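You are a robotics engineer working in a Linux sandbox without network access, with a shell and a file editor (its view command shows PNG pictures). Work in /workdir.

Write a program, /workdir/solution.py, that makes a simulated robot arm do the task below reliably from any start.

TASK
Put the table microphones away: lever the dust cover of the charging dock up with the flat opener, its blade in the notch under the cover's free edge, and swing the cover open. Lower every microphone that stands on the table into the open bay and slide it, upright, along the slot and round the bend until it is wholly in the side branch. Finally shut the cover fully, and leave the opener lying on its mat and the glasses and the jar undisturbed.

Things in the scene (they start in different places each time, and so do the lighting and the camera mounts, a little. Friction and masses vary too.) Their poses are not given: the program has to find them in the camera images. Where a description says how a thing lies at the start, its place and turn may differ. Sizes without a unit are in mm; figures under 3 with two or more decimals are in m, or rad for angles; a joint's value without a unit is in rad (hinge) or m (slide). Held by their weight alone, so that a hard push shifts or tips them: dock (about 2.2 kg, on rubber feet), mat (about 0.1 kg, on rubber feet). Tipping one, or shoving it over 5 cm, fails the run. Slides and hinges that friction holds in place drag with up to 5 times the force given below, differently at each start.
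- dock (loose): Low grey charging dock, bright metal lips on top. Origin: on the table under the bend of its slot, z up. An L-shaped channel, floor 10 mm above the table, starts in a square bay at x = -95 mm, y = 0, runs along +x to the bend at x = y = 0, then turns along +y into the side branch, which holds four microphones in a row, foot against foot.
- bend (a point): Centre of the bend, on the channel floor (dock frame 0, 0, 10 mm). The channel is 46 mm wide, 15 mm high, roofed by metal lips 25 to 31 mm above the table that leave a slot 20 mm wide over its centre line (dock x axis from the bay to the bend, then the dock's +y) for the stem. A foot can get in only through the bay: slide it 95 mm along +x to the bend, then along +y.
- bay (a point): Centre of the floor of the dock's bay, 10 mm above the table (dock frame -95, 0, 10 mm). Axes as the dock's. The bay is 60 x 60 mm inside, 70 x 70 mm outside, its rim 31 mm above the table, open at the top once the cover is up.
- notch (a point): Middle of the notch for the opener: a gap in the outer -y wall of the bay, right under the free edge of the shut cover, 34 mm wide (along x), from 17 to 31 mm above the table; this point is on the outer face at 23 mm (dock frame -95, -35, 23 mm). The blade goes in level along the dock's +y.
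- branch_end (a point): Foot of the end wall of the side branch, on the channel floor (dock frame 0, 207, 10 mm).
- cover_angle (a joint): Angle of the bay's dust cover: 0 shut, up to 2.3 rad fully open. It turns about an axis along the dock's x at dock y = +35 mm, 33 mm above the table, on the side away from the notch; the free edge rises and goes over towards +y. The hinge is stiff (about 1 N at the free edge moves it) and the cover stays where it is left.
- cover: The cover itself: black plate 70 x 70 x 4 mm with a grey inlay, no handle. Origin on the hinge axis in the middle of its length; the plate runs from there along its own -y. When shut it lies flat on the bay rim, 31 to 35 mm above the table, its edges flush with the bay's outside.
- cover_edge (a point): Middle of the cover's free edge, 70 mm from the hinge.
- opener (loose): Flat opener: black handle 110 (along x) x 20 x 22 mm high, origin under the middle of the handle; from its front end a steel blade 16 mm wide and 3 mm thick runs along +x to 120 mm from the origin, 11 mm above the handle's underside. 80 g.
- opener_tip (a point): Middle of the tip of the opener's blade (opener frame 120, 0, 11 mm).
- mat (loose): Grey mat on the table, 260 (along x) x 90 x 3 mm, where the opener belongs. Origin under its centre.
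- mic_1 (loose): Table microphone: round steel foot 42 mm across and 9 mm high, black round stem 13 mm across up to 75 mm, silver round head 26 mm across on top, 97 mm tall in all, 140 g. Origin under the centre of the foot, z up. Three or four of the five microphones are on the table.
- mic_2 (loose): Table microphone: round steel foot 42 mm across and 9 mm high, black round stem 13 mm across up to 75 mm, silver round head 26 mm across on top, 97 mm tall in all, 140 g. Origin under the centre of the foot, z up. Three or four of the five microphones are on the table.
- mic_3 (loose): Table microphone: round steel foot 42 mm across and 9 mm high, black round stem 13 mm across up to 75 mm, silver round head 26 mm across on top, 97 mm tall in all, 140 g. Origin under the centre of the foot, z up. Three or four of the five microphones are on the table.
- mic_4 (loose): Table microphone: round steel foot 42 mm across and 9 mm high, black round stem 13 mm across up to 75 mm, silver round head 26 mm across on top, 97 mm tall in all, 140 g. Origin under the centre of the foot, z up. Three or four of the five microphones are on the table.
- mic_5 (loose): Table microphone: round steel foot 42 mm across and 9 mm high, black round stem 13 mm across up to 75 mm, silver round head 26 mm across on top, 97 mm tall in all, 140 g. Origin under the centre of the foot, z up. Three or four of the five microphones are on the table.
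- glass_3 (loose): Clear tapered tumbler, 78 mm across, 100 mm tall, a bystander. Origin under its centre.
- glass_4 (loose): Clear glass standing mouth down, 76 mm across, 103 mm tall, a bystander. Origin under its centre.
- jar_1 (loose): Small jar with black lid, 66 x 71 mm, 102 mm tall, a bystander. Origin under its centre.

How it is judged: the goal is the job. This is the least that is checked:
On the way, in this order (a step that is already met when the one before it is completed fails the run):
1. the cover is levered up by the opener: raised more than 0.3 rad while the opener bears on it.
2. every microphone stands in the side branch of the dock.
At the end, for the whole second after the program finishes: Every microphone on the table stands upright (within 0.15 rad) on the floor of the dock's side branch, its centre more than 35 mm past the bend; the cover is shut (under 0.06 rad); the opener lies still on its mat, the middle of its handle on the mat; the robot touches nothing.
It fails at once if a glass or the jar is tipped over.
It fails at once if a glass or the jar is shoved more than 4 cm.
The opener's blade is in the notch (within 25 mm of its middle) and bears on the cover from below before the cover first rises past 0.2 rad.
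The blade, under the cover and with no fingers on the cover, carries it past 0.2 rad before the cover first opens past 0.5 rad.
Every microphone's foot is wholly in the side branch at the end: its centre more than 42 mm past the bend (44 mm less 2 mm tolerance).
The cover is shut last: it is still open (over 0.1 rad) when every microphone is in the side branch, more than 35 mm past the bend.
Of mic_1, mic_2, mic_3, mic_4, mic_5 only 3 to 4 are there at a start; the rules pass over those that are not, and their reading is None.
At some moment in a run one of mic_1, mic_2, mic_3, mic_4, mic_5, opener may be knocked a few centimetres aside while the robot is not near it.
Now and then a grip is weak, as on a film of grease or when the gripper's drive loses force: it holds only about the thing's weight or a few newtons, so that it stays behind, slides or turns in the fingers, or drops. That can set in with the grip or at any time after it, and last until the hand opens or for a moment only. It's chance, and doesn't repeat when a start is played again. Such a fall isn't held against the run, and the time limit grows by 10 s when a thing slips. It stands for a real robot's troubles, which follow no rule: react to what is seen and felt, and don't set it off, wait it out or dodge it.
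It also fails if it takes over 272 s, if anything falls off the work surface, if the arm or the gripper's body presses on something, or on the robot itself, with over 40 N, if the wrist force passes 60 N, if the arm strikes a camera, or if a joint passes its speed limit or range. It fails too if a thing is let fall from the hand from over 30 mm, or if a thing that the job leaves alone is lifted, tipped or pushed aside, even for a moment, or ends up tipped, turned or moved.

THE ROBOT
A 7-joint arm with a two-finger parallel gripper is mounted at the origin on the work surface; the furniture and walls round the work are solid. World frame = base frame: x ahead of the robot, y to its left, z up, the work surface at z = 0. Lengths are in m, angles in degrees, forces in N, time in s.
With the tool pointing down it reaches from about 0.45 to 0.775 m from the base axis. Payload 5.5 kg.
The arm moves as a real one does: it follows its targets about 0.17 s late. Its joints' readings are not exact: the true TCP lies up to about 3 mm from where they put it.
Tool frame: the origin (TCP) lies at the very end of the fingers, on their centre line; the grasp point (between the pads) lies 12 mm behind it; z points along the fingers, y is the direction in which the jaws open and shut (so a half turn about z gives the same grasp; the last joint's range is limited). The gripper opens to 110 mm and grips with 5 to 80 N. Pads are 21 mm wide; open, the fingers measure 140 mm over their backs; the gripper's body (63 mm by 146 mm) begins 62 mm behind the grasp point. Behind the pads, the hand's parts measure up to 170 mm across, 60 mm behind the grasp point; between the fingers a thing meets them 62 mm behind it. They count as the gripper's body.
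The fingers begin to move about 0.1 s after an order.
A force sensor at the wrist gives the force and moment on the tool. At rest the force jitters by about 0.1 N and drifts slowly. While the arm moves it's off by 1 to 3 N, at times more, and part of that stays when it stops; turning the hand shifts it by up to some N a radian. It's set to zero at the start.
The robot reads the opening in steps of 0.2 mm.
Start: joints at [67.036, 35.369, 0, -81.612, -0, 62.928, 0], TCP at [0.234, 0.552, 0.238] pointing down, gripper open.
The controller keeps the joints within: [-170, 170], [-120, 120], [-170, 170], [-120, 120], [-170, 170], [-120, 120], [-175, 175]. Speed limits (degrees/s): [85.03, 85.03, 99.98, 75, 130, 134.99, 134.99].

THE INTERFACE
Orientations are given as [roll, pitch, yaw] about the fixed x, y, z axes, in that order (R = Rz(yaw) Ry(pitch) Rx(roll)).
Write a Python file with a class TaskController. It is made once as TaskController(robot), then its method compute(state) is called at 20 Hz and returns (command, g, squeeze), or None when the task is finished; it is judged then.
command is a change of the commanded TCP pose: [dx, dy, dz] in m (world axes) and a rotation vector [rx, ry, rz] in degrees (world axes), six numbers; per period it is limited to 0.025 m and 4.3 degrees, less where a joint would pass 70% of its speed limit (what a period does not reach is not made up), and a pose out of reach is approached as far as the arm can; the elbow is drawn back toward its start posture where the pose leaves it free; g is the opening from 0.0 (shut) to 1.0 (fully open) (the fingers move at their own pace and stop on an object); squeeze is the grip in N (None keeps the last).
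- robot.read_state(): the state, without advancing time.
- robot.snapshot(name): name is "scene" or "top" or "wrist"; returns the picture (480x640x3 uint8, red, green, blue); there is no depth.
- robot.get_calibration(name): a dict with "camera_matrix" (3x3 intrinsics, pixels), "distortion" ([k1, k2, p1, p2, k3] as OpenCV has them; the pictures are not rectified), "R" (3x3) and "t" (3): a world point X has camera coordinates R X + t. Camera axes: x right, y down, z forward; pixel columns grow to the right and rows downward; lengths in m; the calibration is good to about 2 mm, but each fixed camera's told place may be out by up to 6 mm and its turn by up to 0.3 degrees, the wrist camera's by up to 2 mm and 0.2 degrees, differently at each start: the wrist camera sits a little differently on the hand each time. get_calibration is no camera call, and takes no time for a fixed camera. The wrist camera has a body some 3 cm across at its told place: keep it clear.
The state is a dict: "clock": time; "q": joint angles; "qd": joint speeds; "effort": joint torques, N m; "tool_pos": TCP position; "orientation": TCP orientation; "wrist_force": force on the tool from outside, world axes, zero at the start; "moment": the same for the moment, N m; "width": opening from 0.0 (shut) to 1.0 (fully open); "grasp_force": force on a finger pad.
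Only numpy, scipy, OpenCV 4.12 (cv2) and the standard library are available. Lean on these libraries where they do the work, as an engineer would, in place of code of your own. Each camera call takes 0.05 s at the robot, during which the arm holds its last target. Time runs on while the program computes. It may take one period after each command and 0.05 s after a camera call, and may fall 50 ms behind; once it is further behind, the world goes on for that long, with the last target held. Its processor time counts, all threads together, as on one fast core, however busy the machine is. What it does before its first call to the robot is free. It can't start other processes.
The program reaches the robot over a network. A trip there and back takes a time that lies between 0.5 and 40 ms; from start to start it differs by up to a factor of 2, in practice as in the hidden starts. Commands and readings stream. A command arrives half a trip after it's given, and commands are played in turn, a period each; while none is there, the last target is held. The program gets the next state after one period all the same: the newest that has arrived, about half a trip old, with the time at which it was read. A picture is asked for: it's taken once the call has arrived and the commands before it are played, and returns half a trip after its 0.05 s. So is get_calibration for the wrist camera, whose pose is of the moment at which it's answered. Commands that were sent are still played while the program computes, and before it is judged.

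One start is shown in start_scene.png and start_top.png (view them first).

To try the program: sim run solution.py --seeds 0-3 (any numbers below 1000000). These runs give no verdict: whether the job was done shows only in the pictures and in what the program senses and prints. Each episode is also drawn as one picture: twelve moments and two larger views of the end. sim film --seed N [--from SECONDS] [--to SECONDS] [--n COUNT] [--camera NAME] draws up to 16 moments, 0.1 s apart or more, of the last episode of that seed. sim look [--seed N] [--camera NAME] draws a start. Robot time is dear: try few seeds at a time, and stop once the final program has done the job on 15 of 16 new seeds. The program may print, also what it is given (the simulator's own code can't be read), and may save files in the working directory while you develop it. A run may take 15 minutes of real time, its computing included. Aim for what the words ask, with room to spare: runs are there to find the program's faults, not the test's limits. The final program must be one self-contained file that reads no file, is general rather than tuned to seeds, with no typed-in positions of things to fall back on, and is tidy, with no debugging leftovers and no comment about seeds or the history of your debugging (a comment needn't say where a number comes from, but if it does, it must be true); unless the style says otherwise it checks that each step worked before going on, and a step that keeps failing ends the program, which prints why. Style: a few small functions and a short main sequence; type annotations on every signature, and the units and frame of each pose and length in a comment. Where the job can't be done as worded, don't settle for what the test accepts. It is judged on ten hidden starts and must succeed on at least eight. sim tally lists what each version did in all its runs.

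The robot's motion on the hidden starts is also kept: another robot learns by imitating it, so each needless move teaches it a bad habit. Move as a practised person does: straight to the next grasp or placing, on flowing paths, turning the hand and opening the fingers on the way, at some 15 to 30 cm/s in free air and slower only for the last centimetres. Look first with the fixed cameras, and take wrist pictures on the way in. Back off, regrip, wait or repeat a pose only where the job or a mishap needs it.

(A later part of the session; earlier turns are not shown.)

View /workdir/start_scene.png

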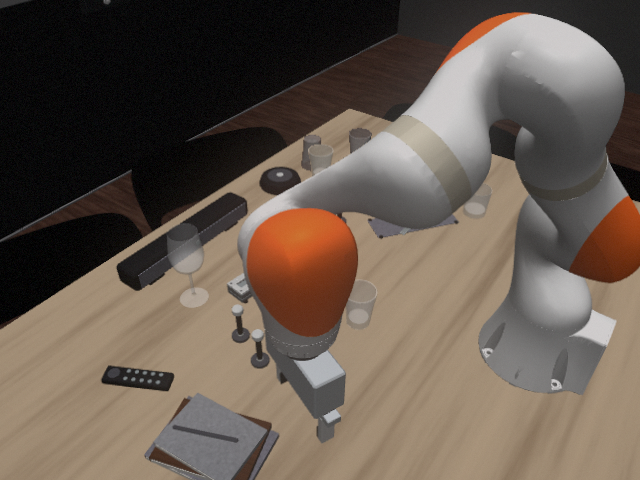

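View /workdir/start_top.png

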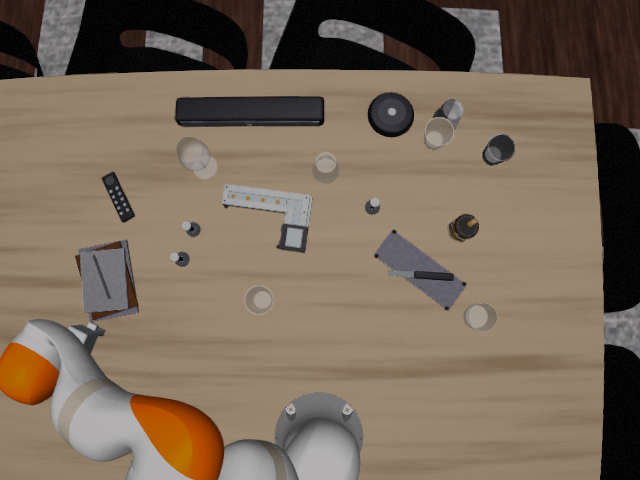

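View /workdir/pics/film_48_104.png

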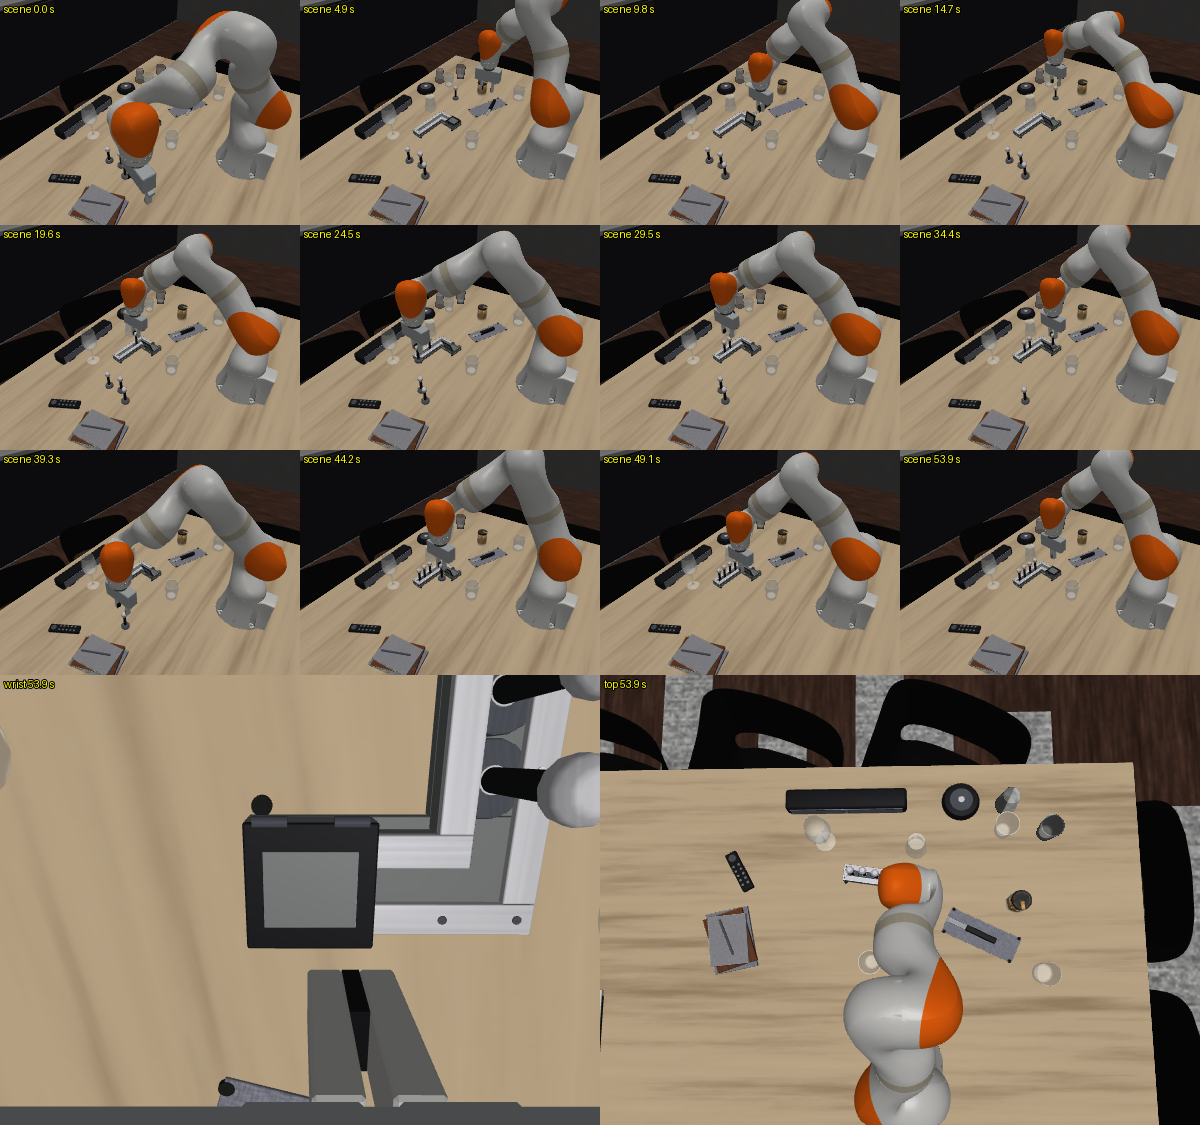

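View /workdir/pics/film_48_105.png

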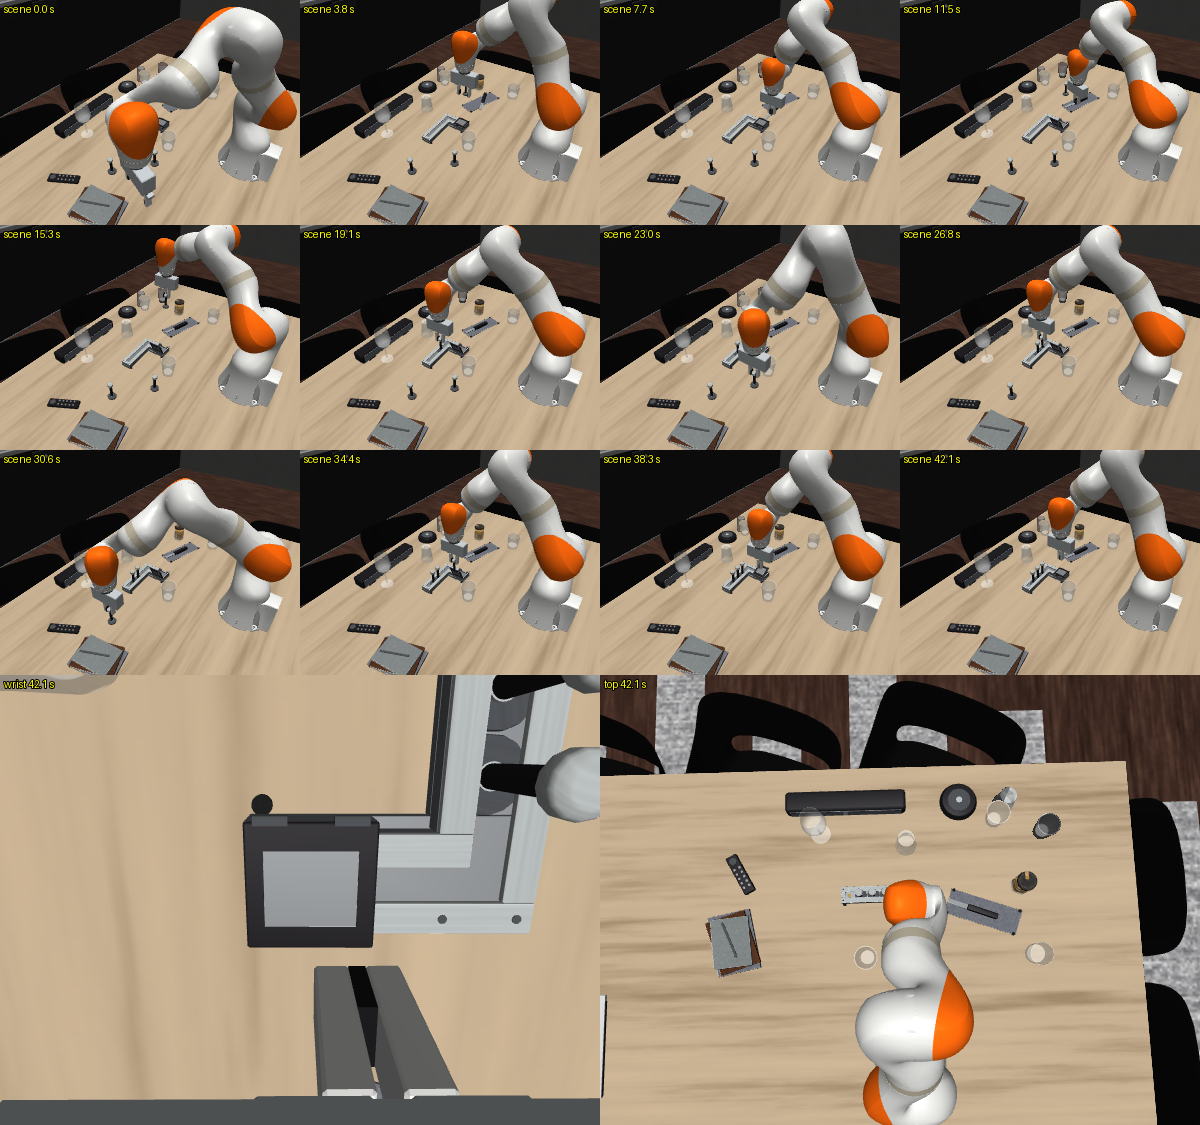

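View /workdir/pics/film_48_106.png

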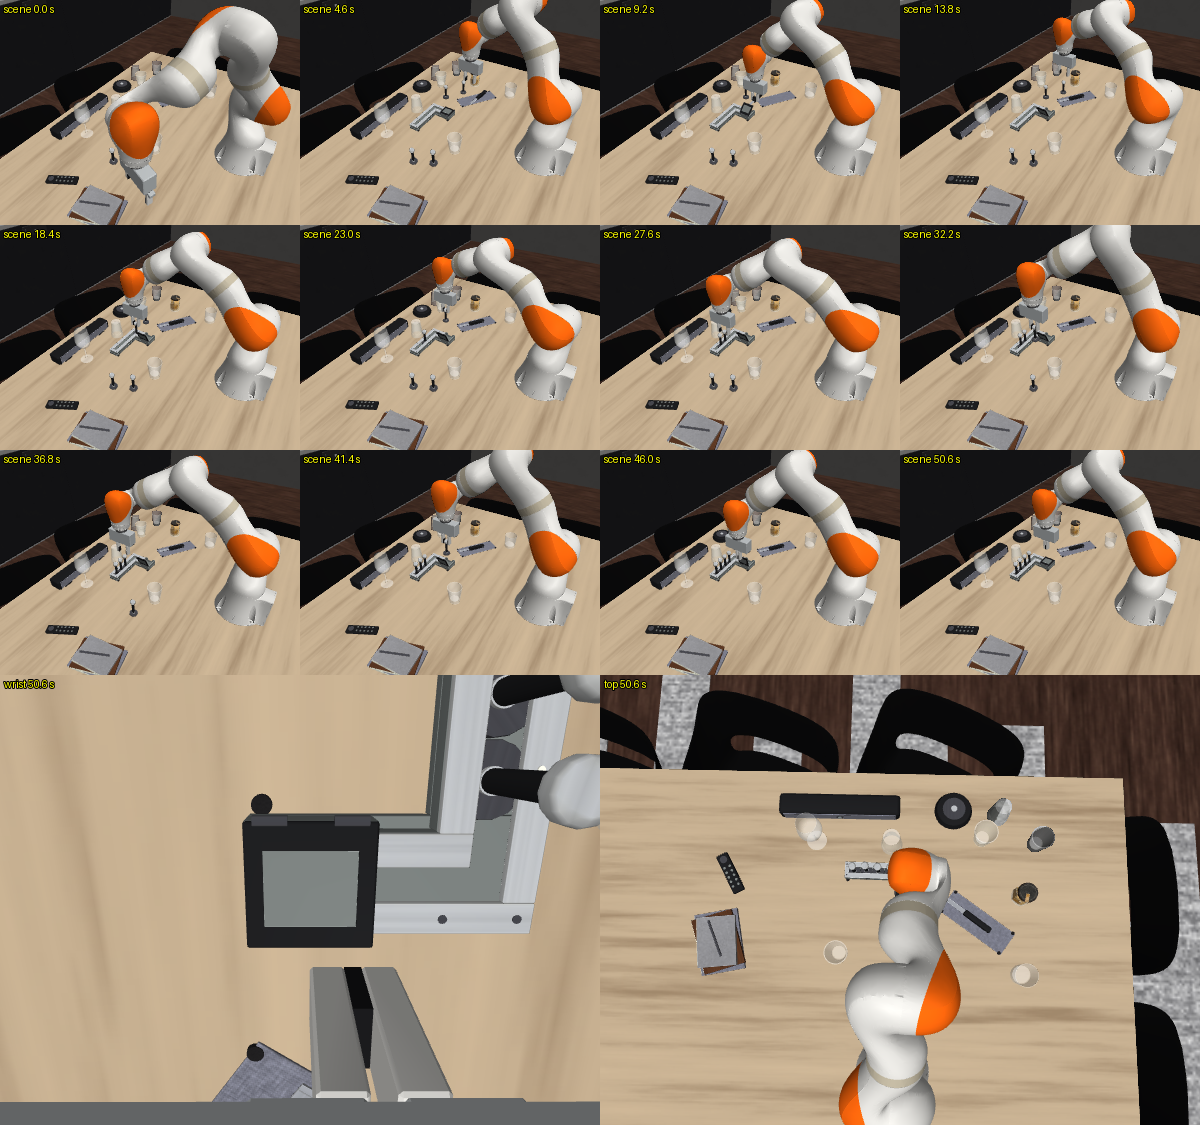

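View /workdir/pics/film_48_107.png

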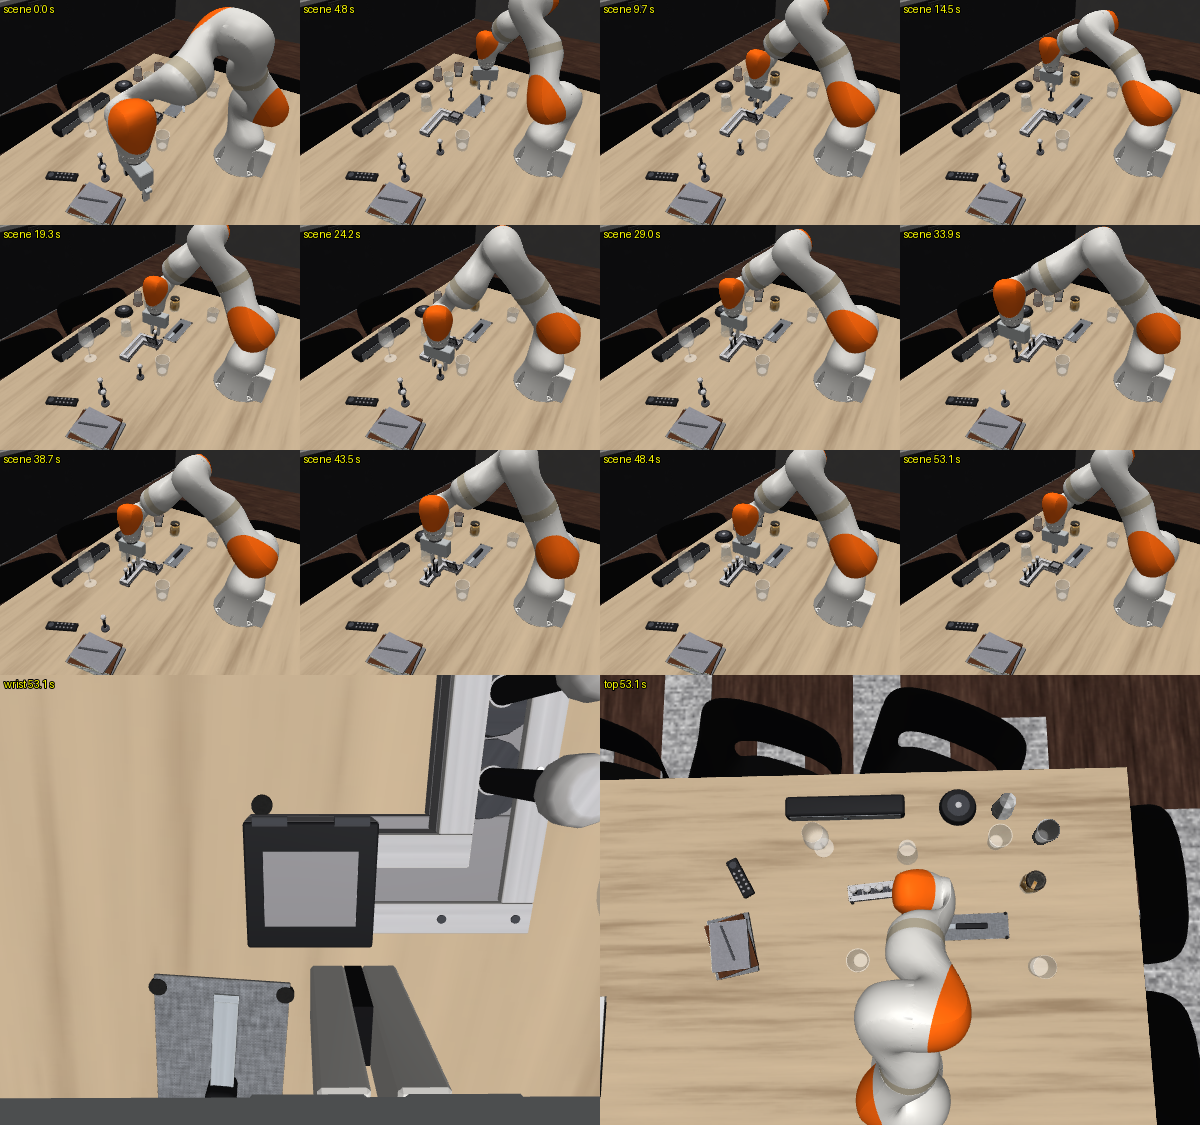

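```bash
cd /workdir && sim run solution.py --seeds 108-111
```

```text
seed 108: ran (53.42 s, 0.82 s of it while the program computed)
  peaks (forces smoothed over 0.04 s; joint_speed as a share of its limit): {'wrist_N': 18.3, 'joint_speed': 0.58}
  printed:
    Stowing a microphone, at 43.6 s: it has shifted in the fingers.
    Done.
seed 109: ran (53.45 s, 0.88 s of it while the program computed)
  peaks (forces smoothed over 0.04 s; joint_speed as a share of its limit): {'wrist_N': 24.53, 'joint_speed': 0.59}
  printed:
    Stowing a microphone, at 36.3 s: it has stayed behind in the channel.
    Done.
seed 110: ran (42.52 s, 0.82 s of it while the program computed)
  peaks (forces smoothed over 0.04 s; joint_speed as a share of its limit): {'wrist_N': 20.34, 'joint_speed': 0.58}
  printed:
    Done.
seed 111: ran (46.2 s, 1.27 s of it while the program computed)
  peaks (forces smoothed over 0.04 s; joint_speed as a share of its limit): {'wrist_N': 17.85, 'joint_speed': 0.58}
  printed:
    Opening the cover, at 7.0 s: it slipped out of the fingers.
    Done.
seed 108 drawn, picture: /workdir/pics/film_52_108.png
seed 109 drawn, picture: /workdir/pics/film_52_109.png
seed 110 drawn, picture: /workdir/pics/film_52_110.png
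seed 111 drawn, picture: /workdir/pics/film_52_111.png
4 run
```

View /workdir/pics/film_52_108.png

View /workdir/pics/film_52_109.png

View /workdir/pics/film_52_110.png

View /workdir/pics/film_52_111.png

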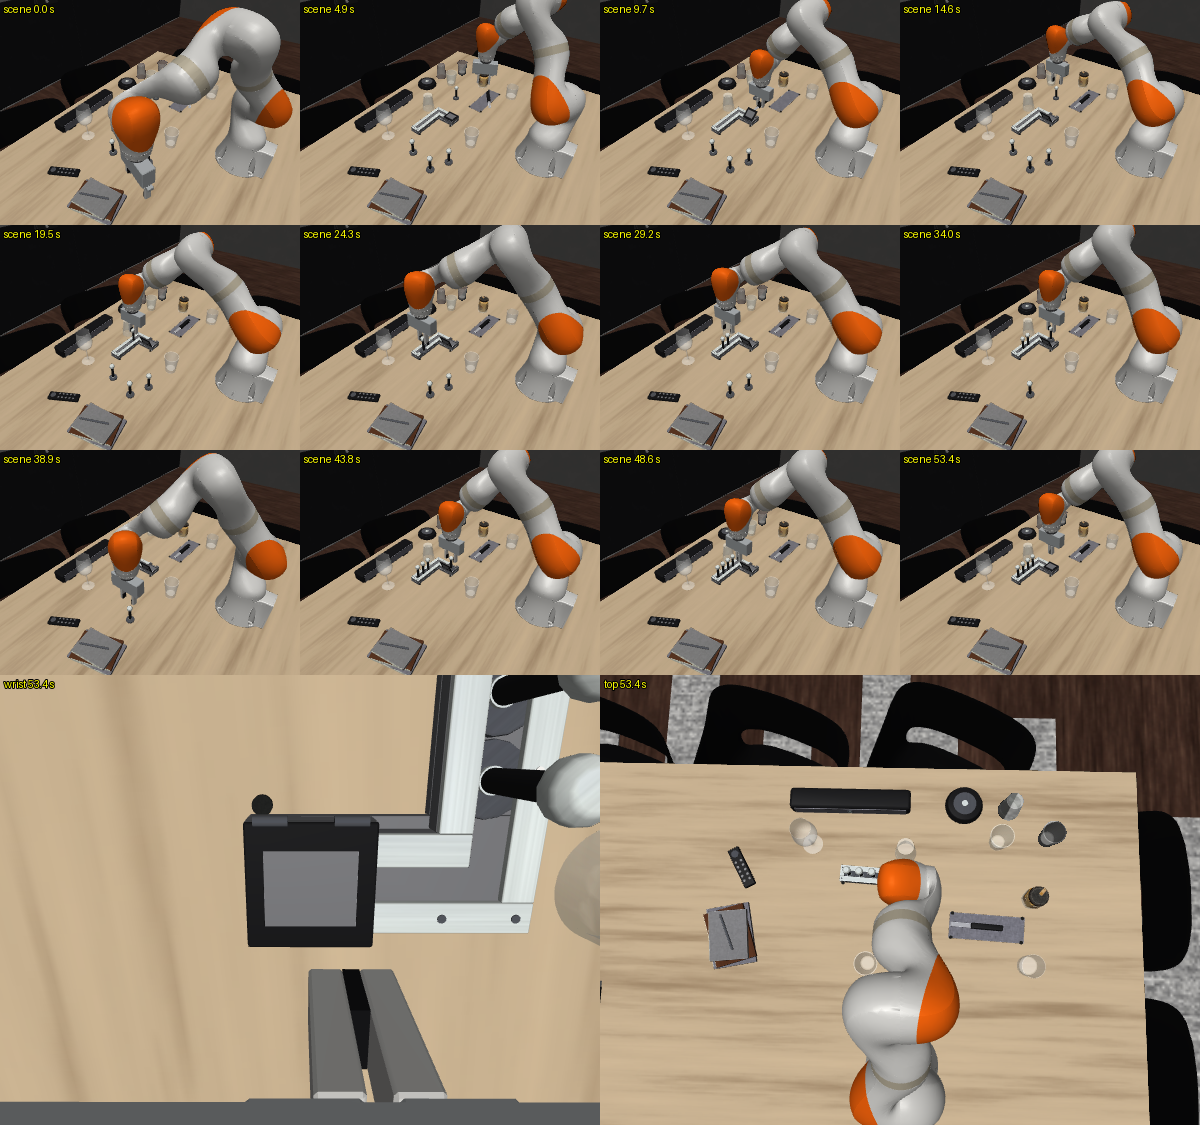

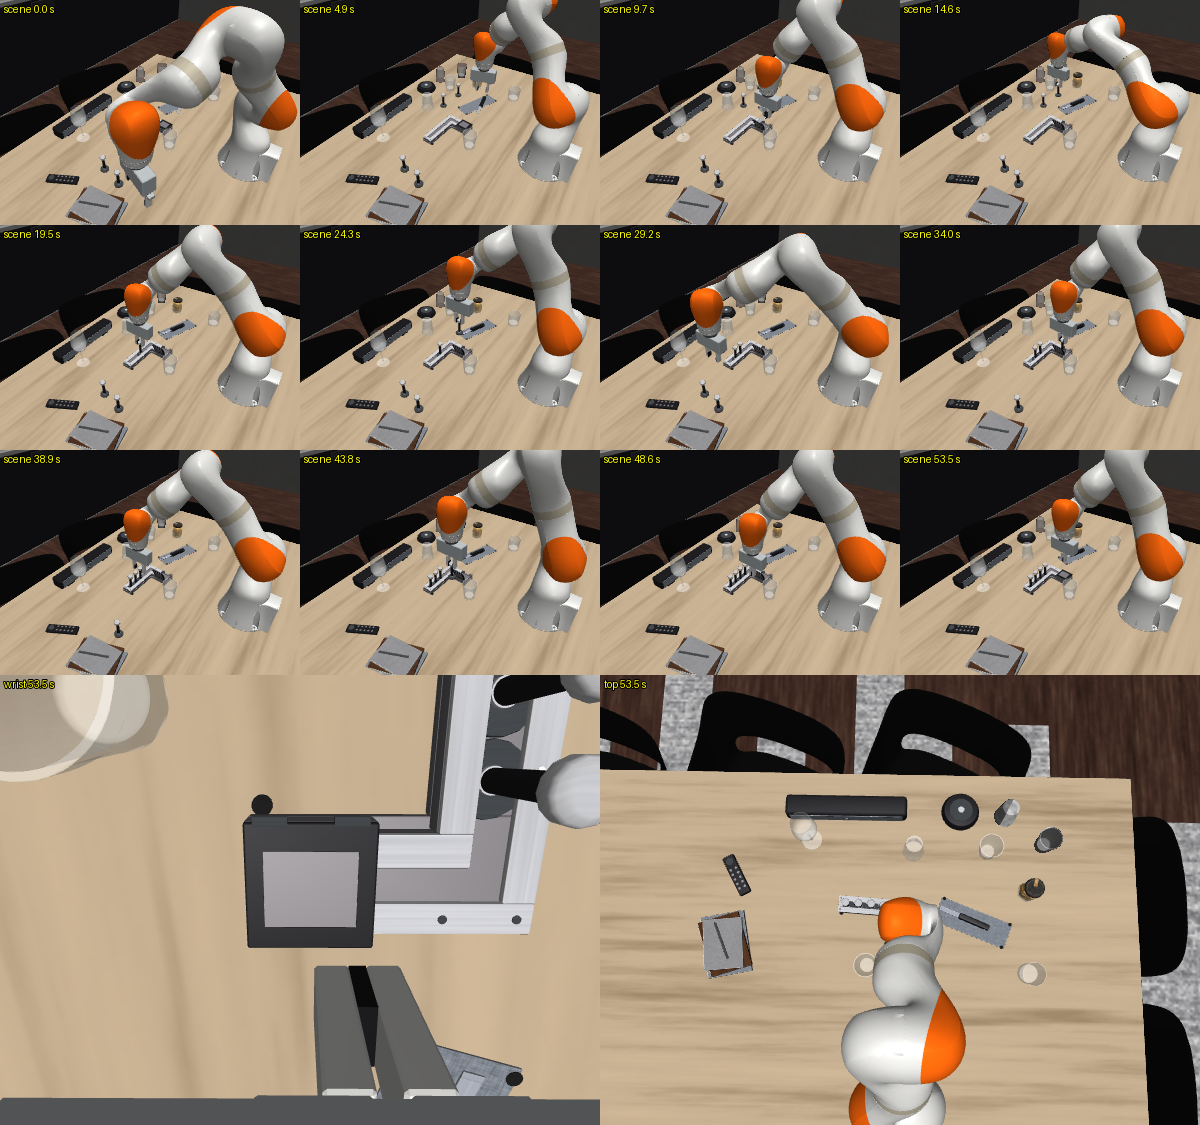

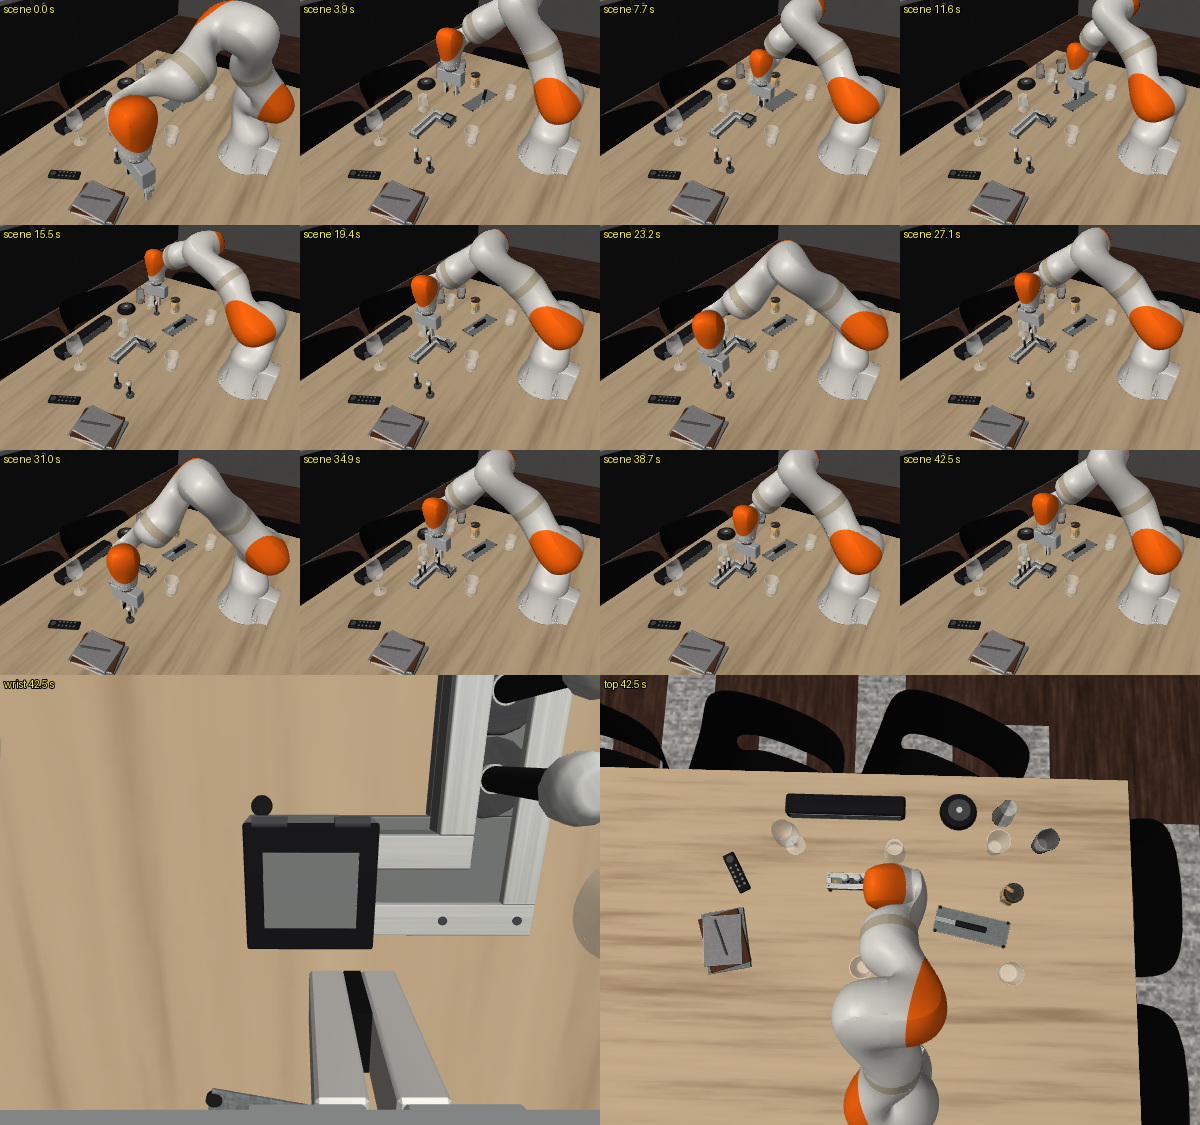

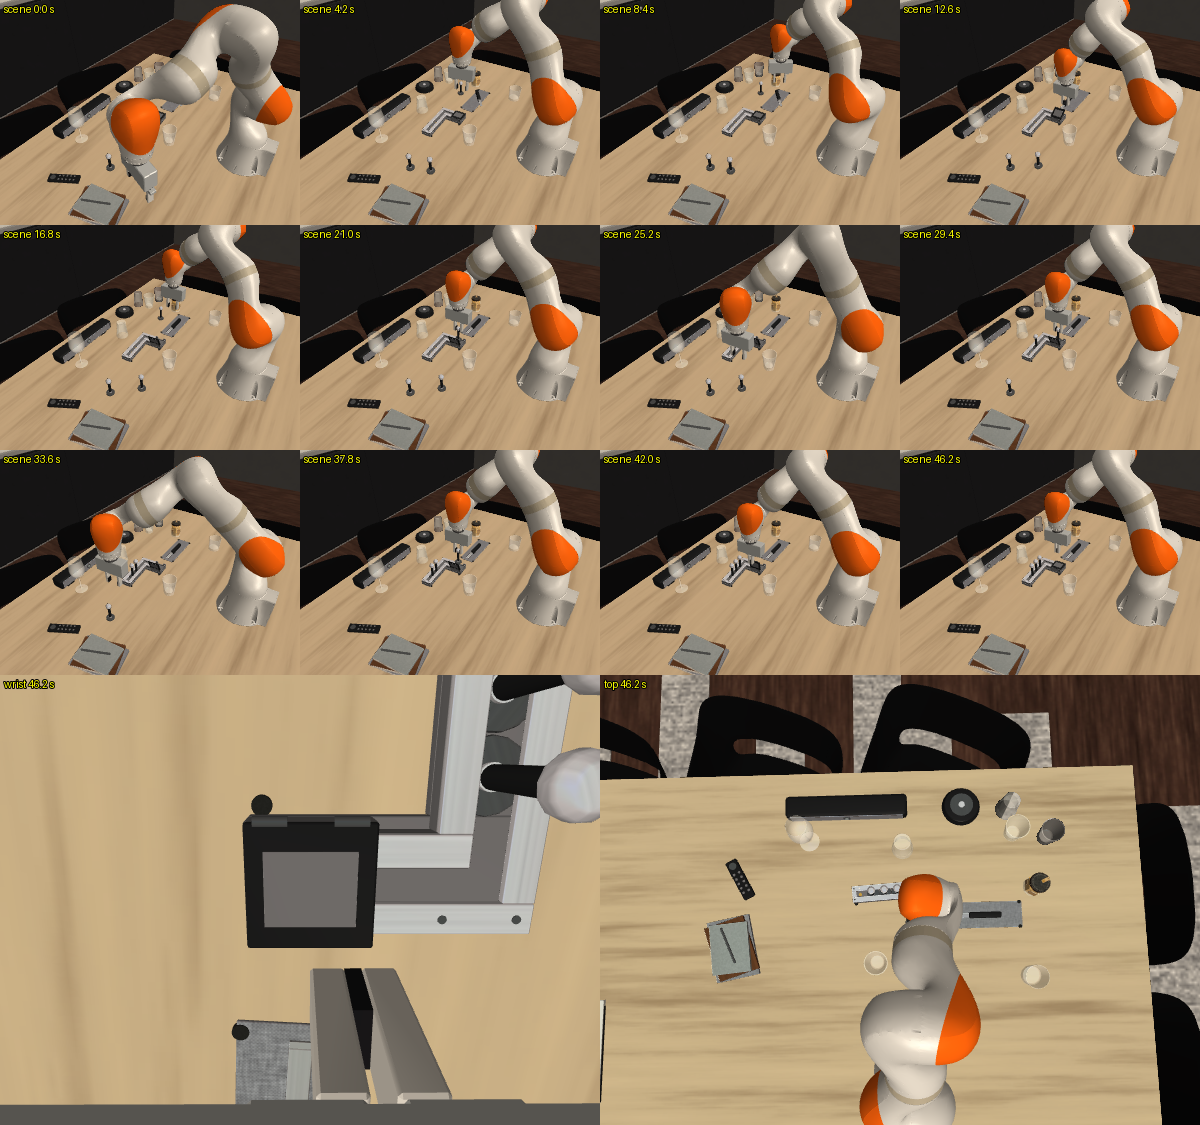

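```bash
cd /workdir && sim run solution.py --seeds 112-115; sim tally | tail -3
```

```text
seed 112: ran (42.42 s, 0.8 s of it while the program computed)
  peaks (forces smoothed over 0.04 s; joint_speed as a share of its limit): {'wrist_N': 20.71, 'joint_speed': 0.46}
  printed:
    Done.
seed 113: ran (43.93 s, 0.82 s of it while the program computed)
  peaks (forces smoothed over 0.04 s; joint_speed as a share of its limit): {'wrist_N': 20.89, 'joint_speed': 0.54}
  printed:
    Done.
seed 114: ran (50.08 s, 0.84 s of it while the program computed)
  peaks (forces smoothed over 0.04 s; joint_speed as a share of its limit): {'wrist_N': 19.94, 'joint_speed': 0.57}
  printed:
    Done.
seed 115: ran (53.35 s, 0.88 s of it while the program computed)
  peaks (forces smoothed over 0.04 s; joint_speed as a share of its limit): {'wrist_N': 21.11, 'joint_speed': 0.58}
  printed:
    Stowing a microphone, at 36.3 s: something is in the way.
    Done.
seed 112 drawn, picture: /workdir/pics/film_56_112.png
seed 113 drawn, picture: /workdir/pics/film_56_113.png
seed 114 drawn, picture: /workdir/pics/film_56_114.png
seed 115 drawn, picture: /workdir/pics/film_56_115.png
4 run
version 10, dev.py: 6 runs, on seeds 10-15; peak wrist force 21 N, highest fall 0 mm, largest shift of a thing to be left alone 0 mm
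version 11, dev.py: 4 runs, on seeds 11,15-17; peak wrist force 24 N, highest fall 1 mm, largest shift of a thing to be left alone 0 mm
version 12, solution.py as it stands: 16 runs, on seeds 100-115; peak wrist force 24 N, highest fall 1 mm, largest shift of a thing to be left alone 0 mm
```

View /workdir/pics/film_56_112.png

View /workdir/pics/film_56_113.png

View /workdir/pics/film_56_114.png

View /workdir/pics/film_56_115.png

```bash
cd /workdir && sim film --seed 115 --from 34.5 --to 39 --n 16 --camera wrist; python3 - <<'EOF'
import ast
t=ast.parse(open('solution.py').read())
for n in ast.walk(t):
    if isinstance(n,ast.FunctionDef):
        if n.returns is None or any(a.annotation is None and a.arg!='self' for a in n.args.args): print('unannotated',n.name)
EOF
grep -n "print(\|open(\|^import\|^from" solution.py
```

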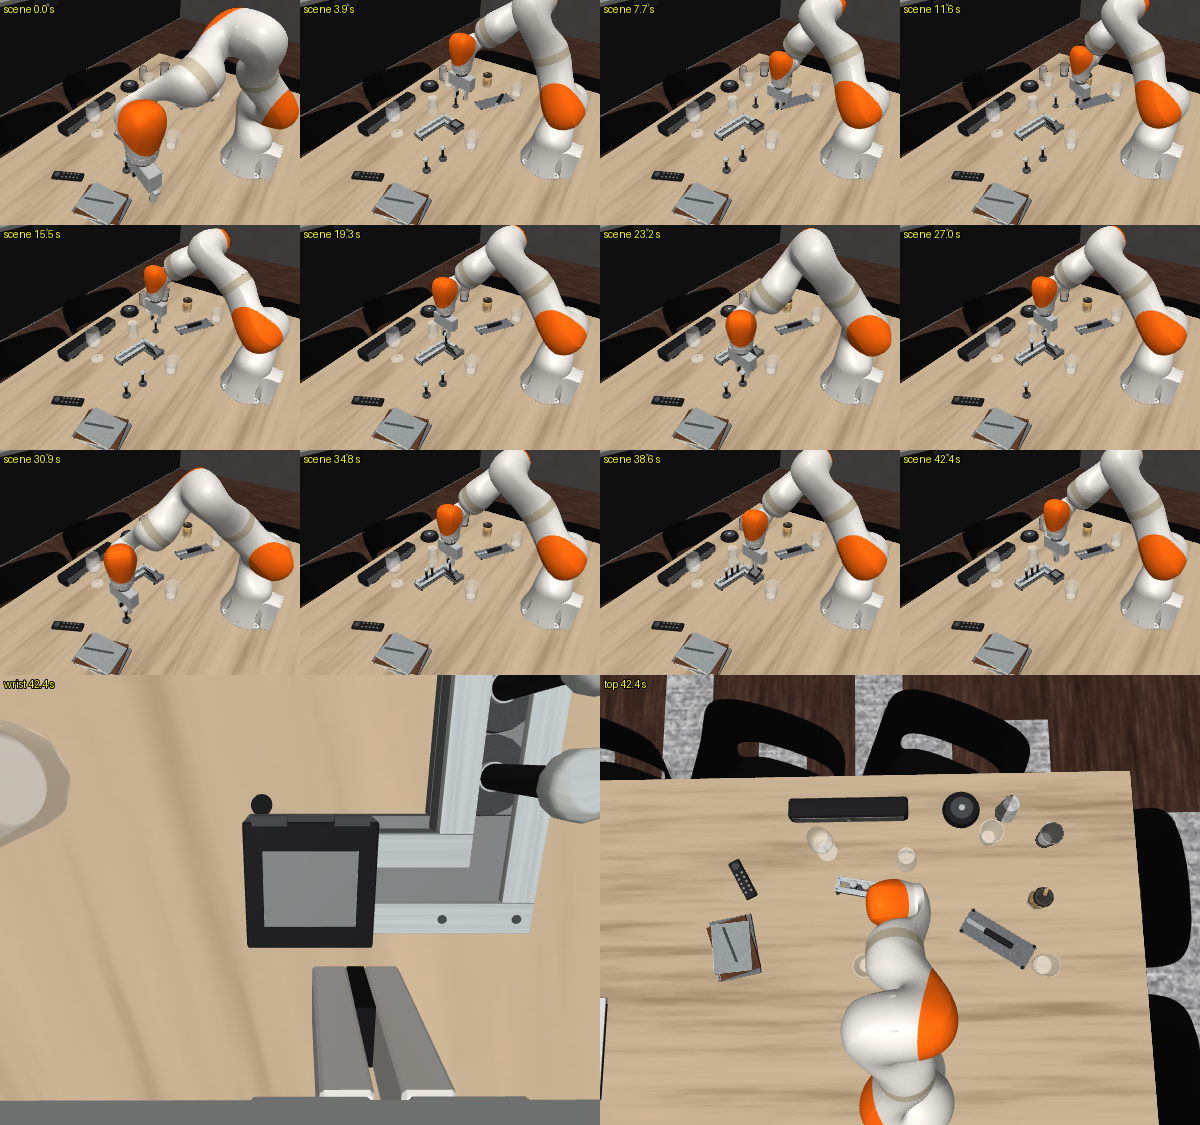

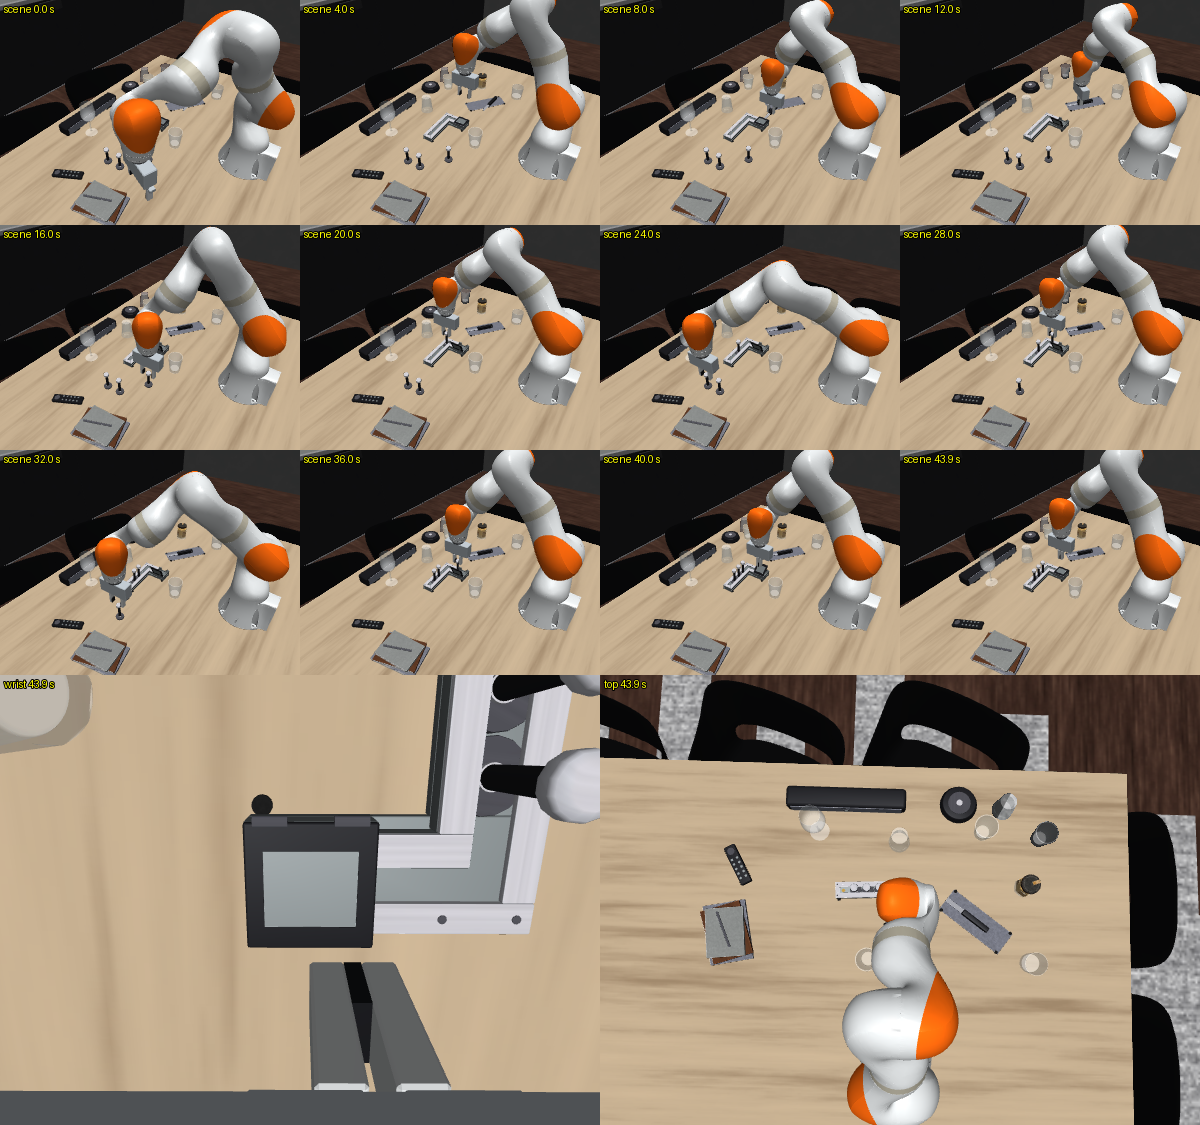

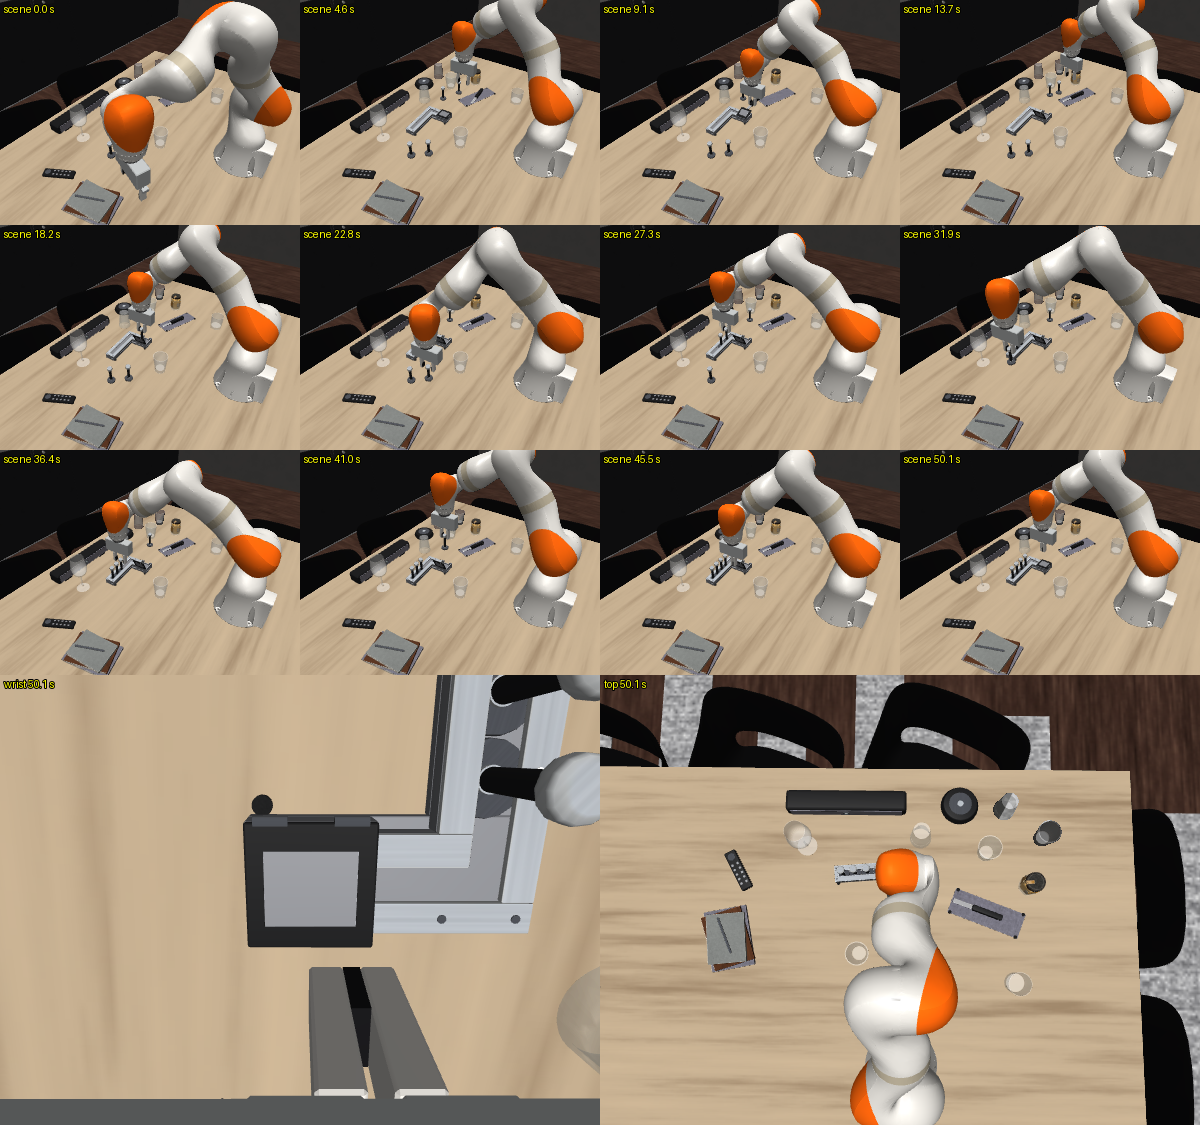

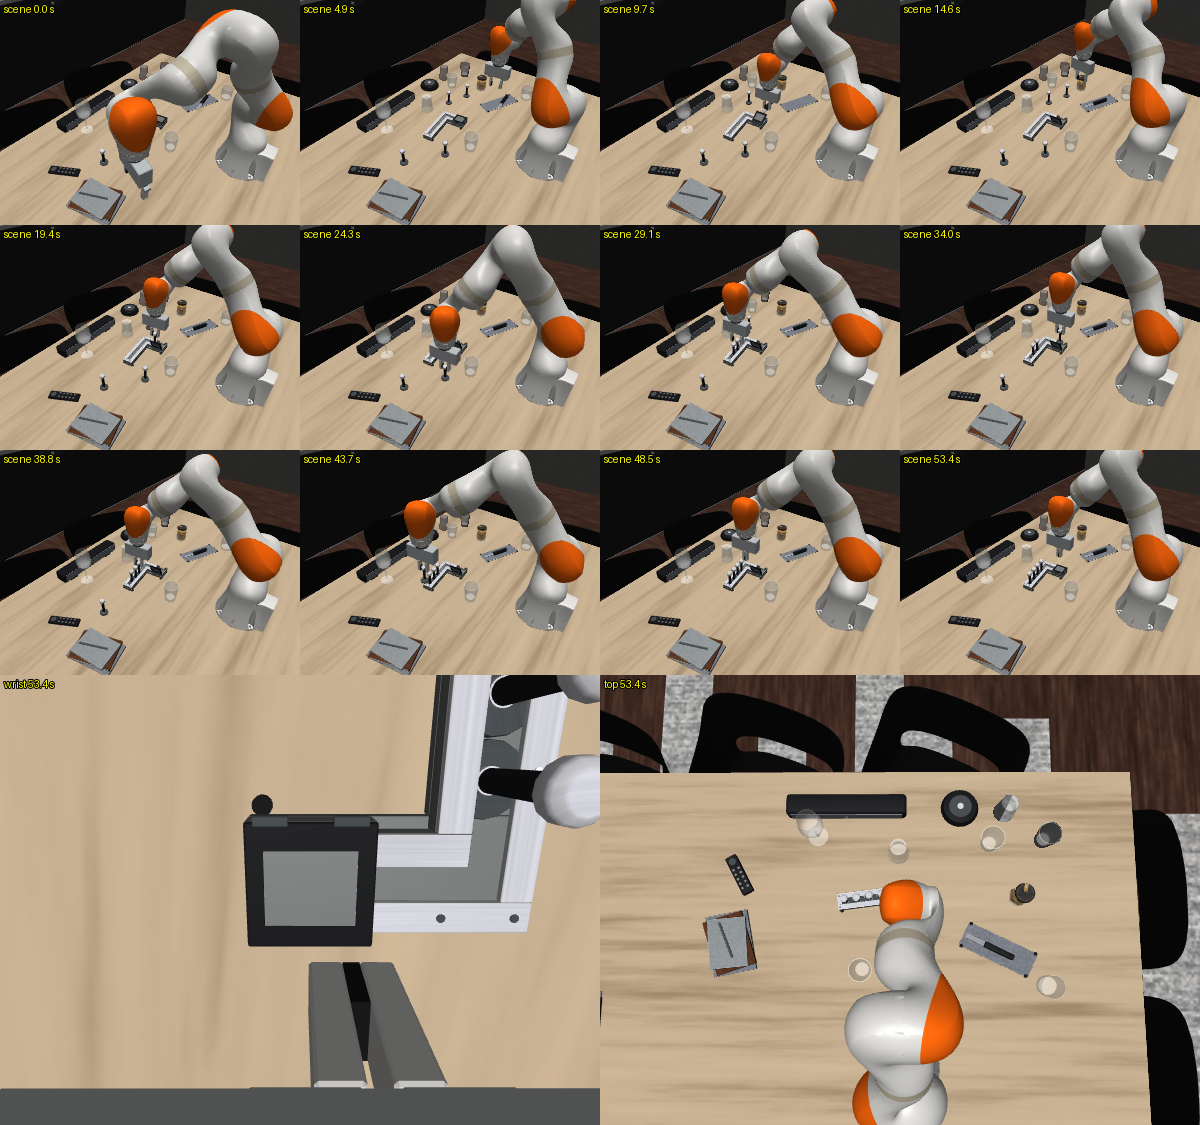

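```text
picture: /workdir/pics/part_4_115.png
8:from __future__ import annotations
10:from collections import deque
11:from contextlib import suppress
12:from copy import copy
13:from typing import Any, Callable, Generator, NamedTuple, Sequence
15:import cv2
16:import numpy as np
17:from scipy.spatial.transform import Rotation
721:        print(f"Laying the opener down: {mishap}.")
1030:        print(f"{name}, at {hand.state['clock']:.1f} s: {why}.")
1064:            print("Done.")
1066:            print(f"Stopped: {mishap}.")
```

View /workdir/pics/part_4_115.png

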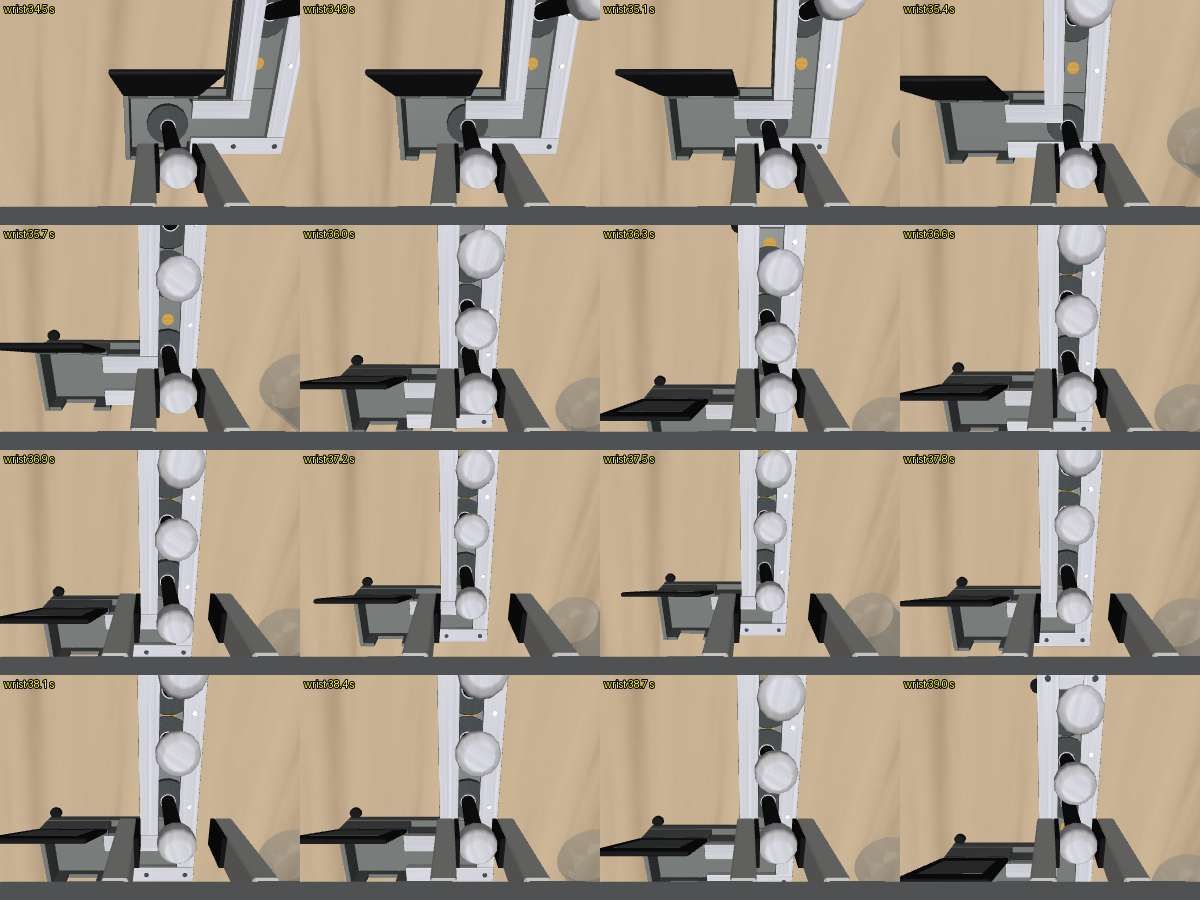

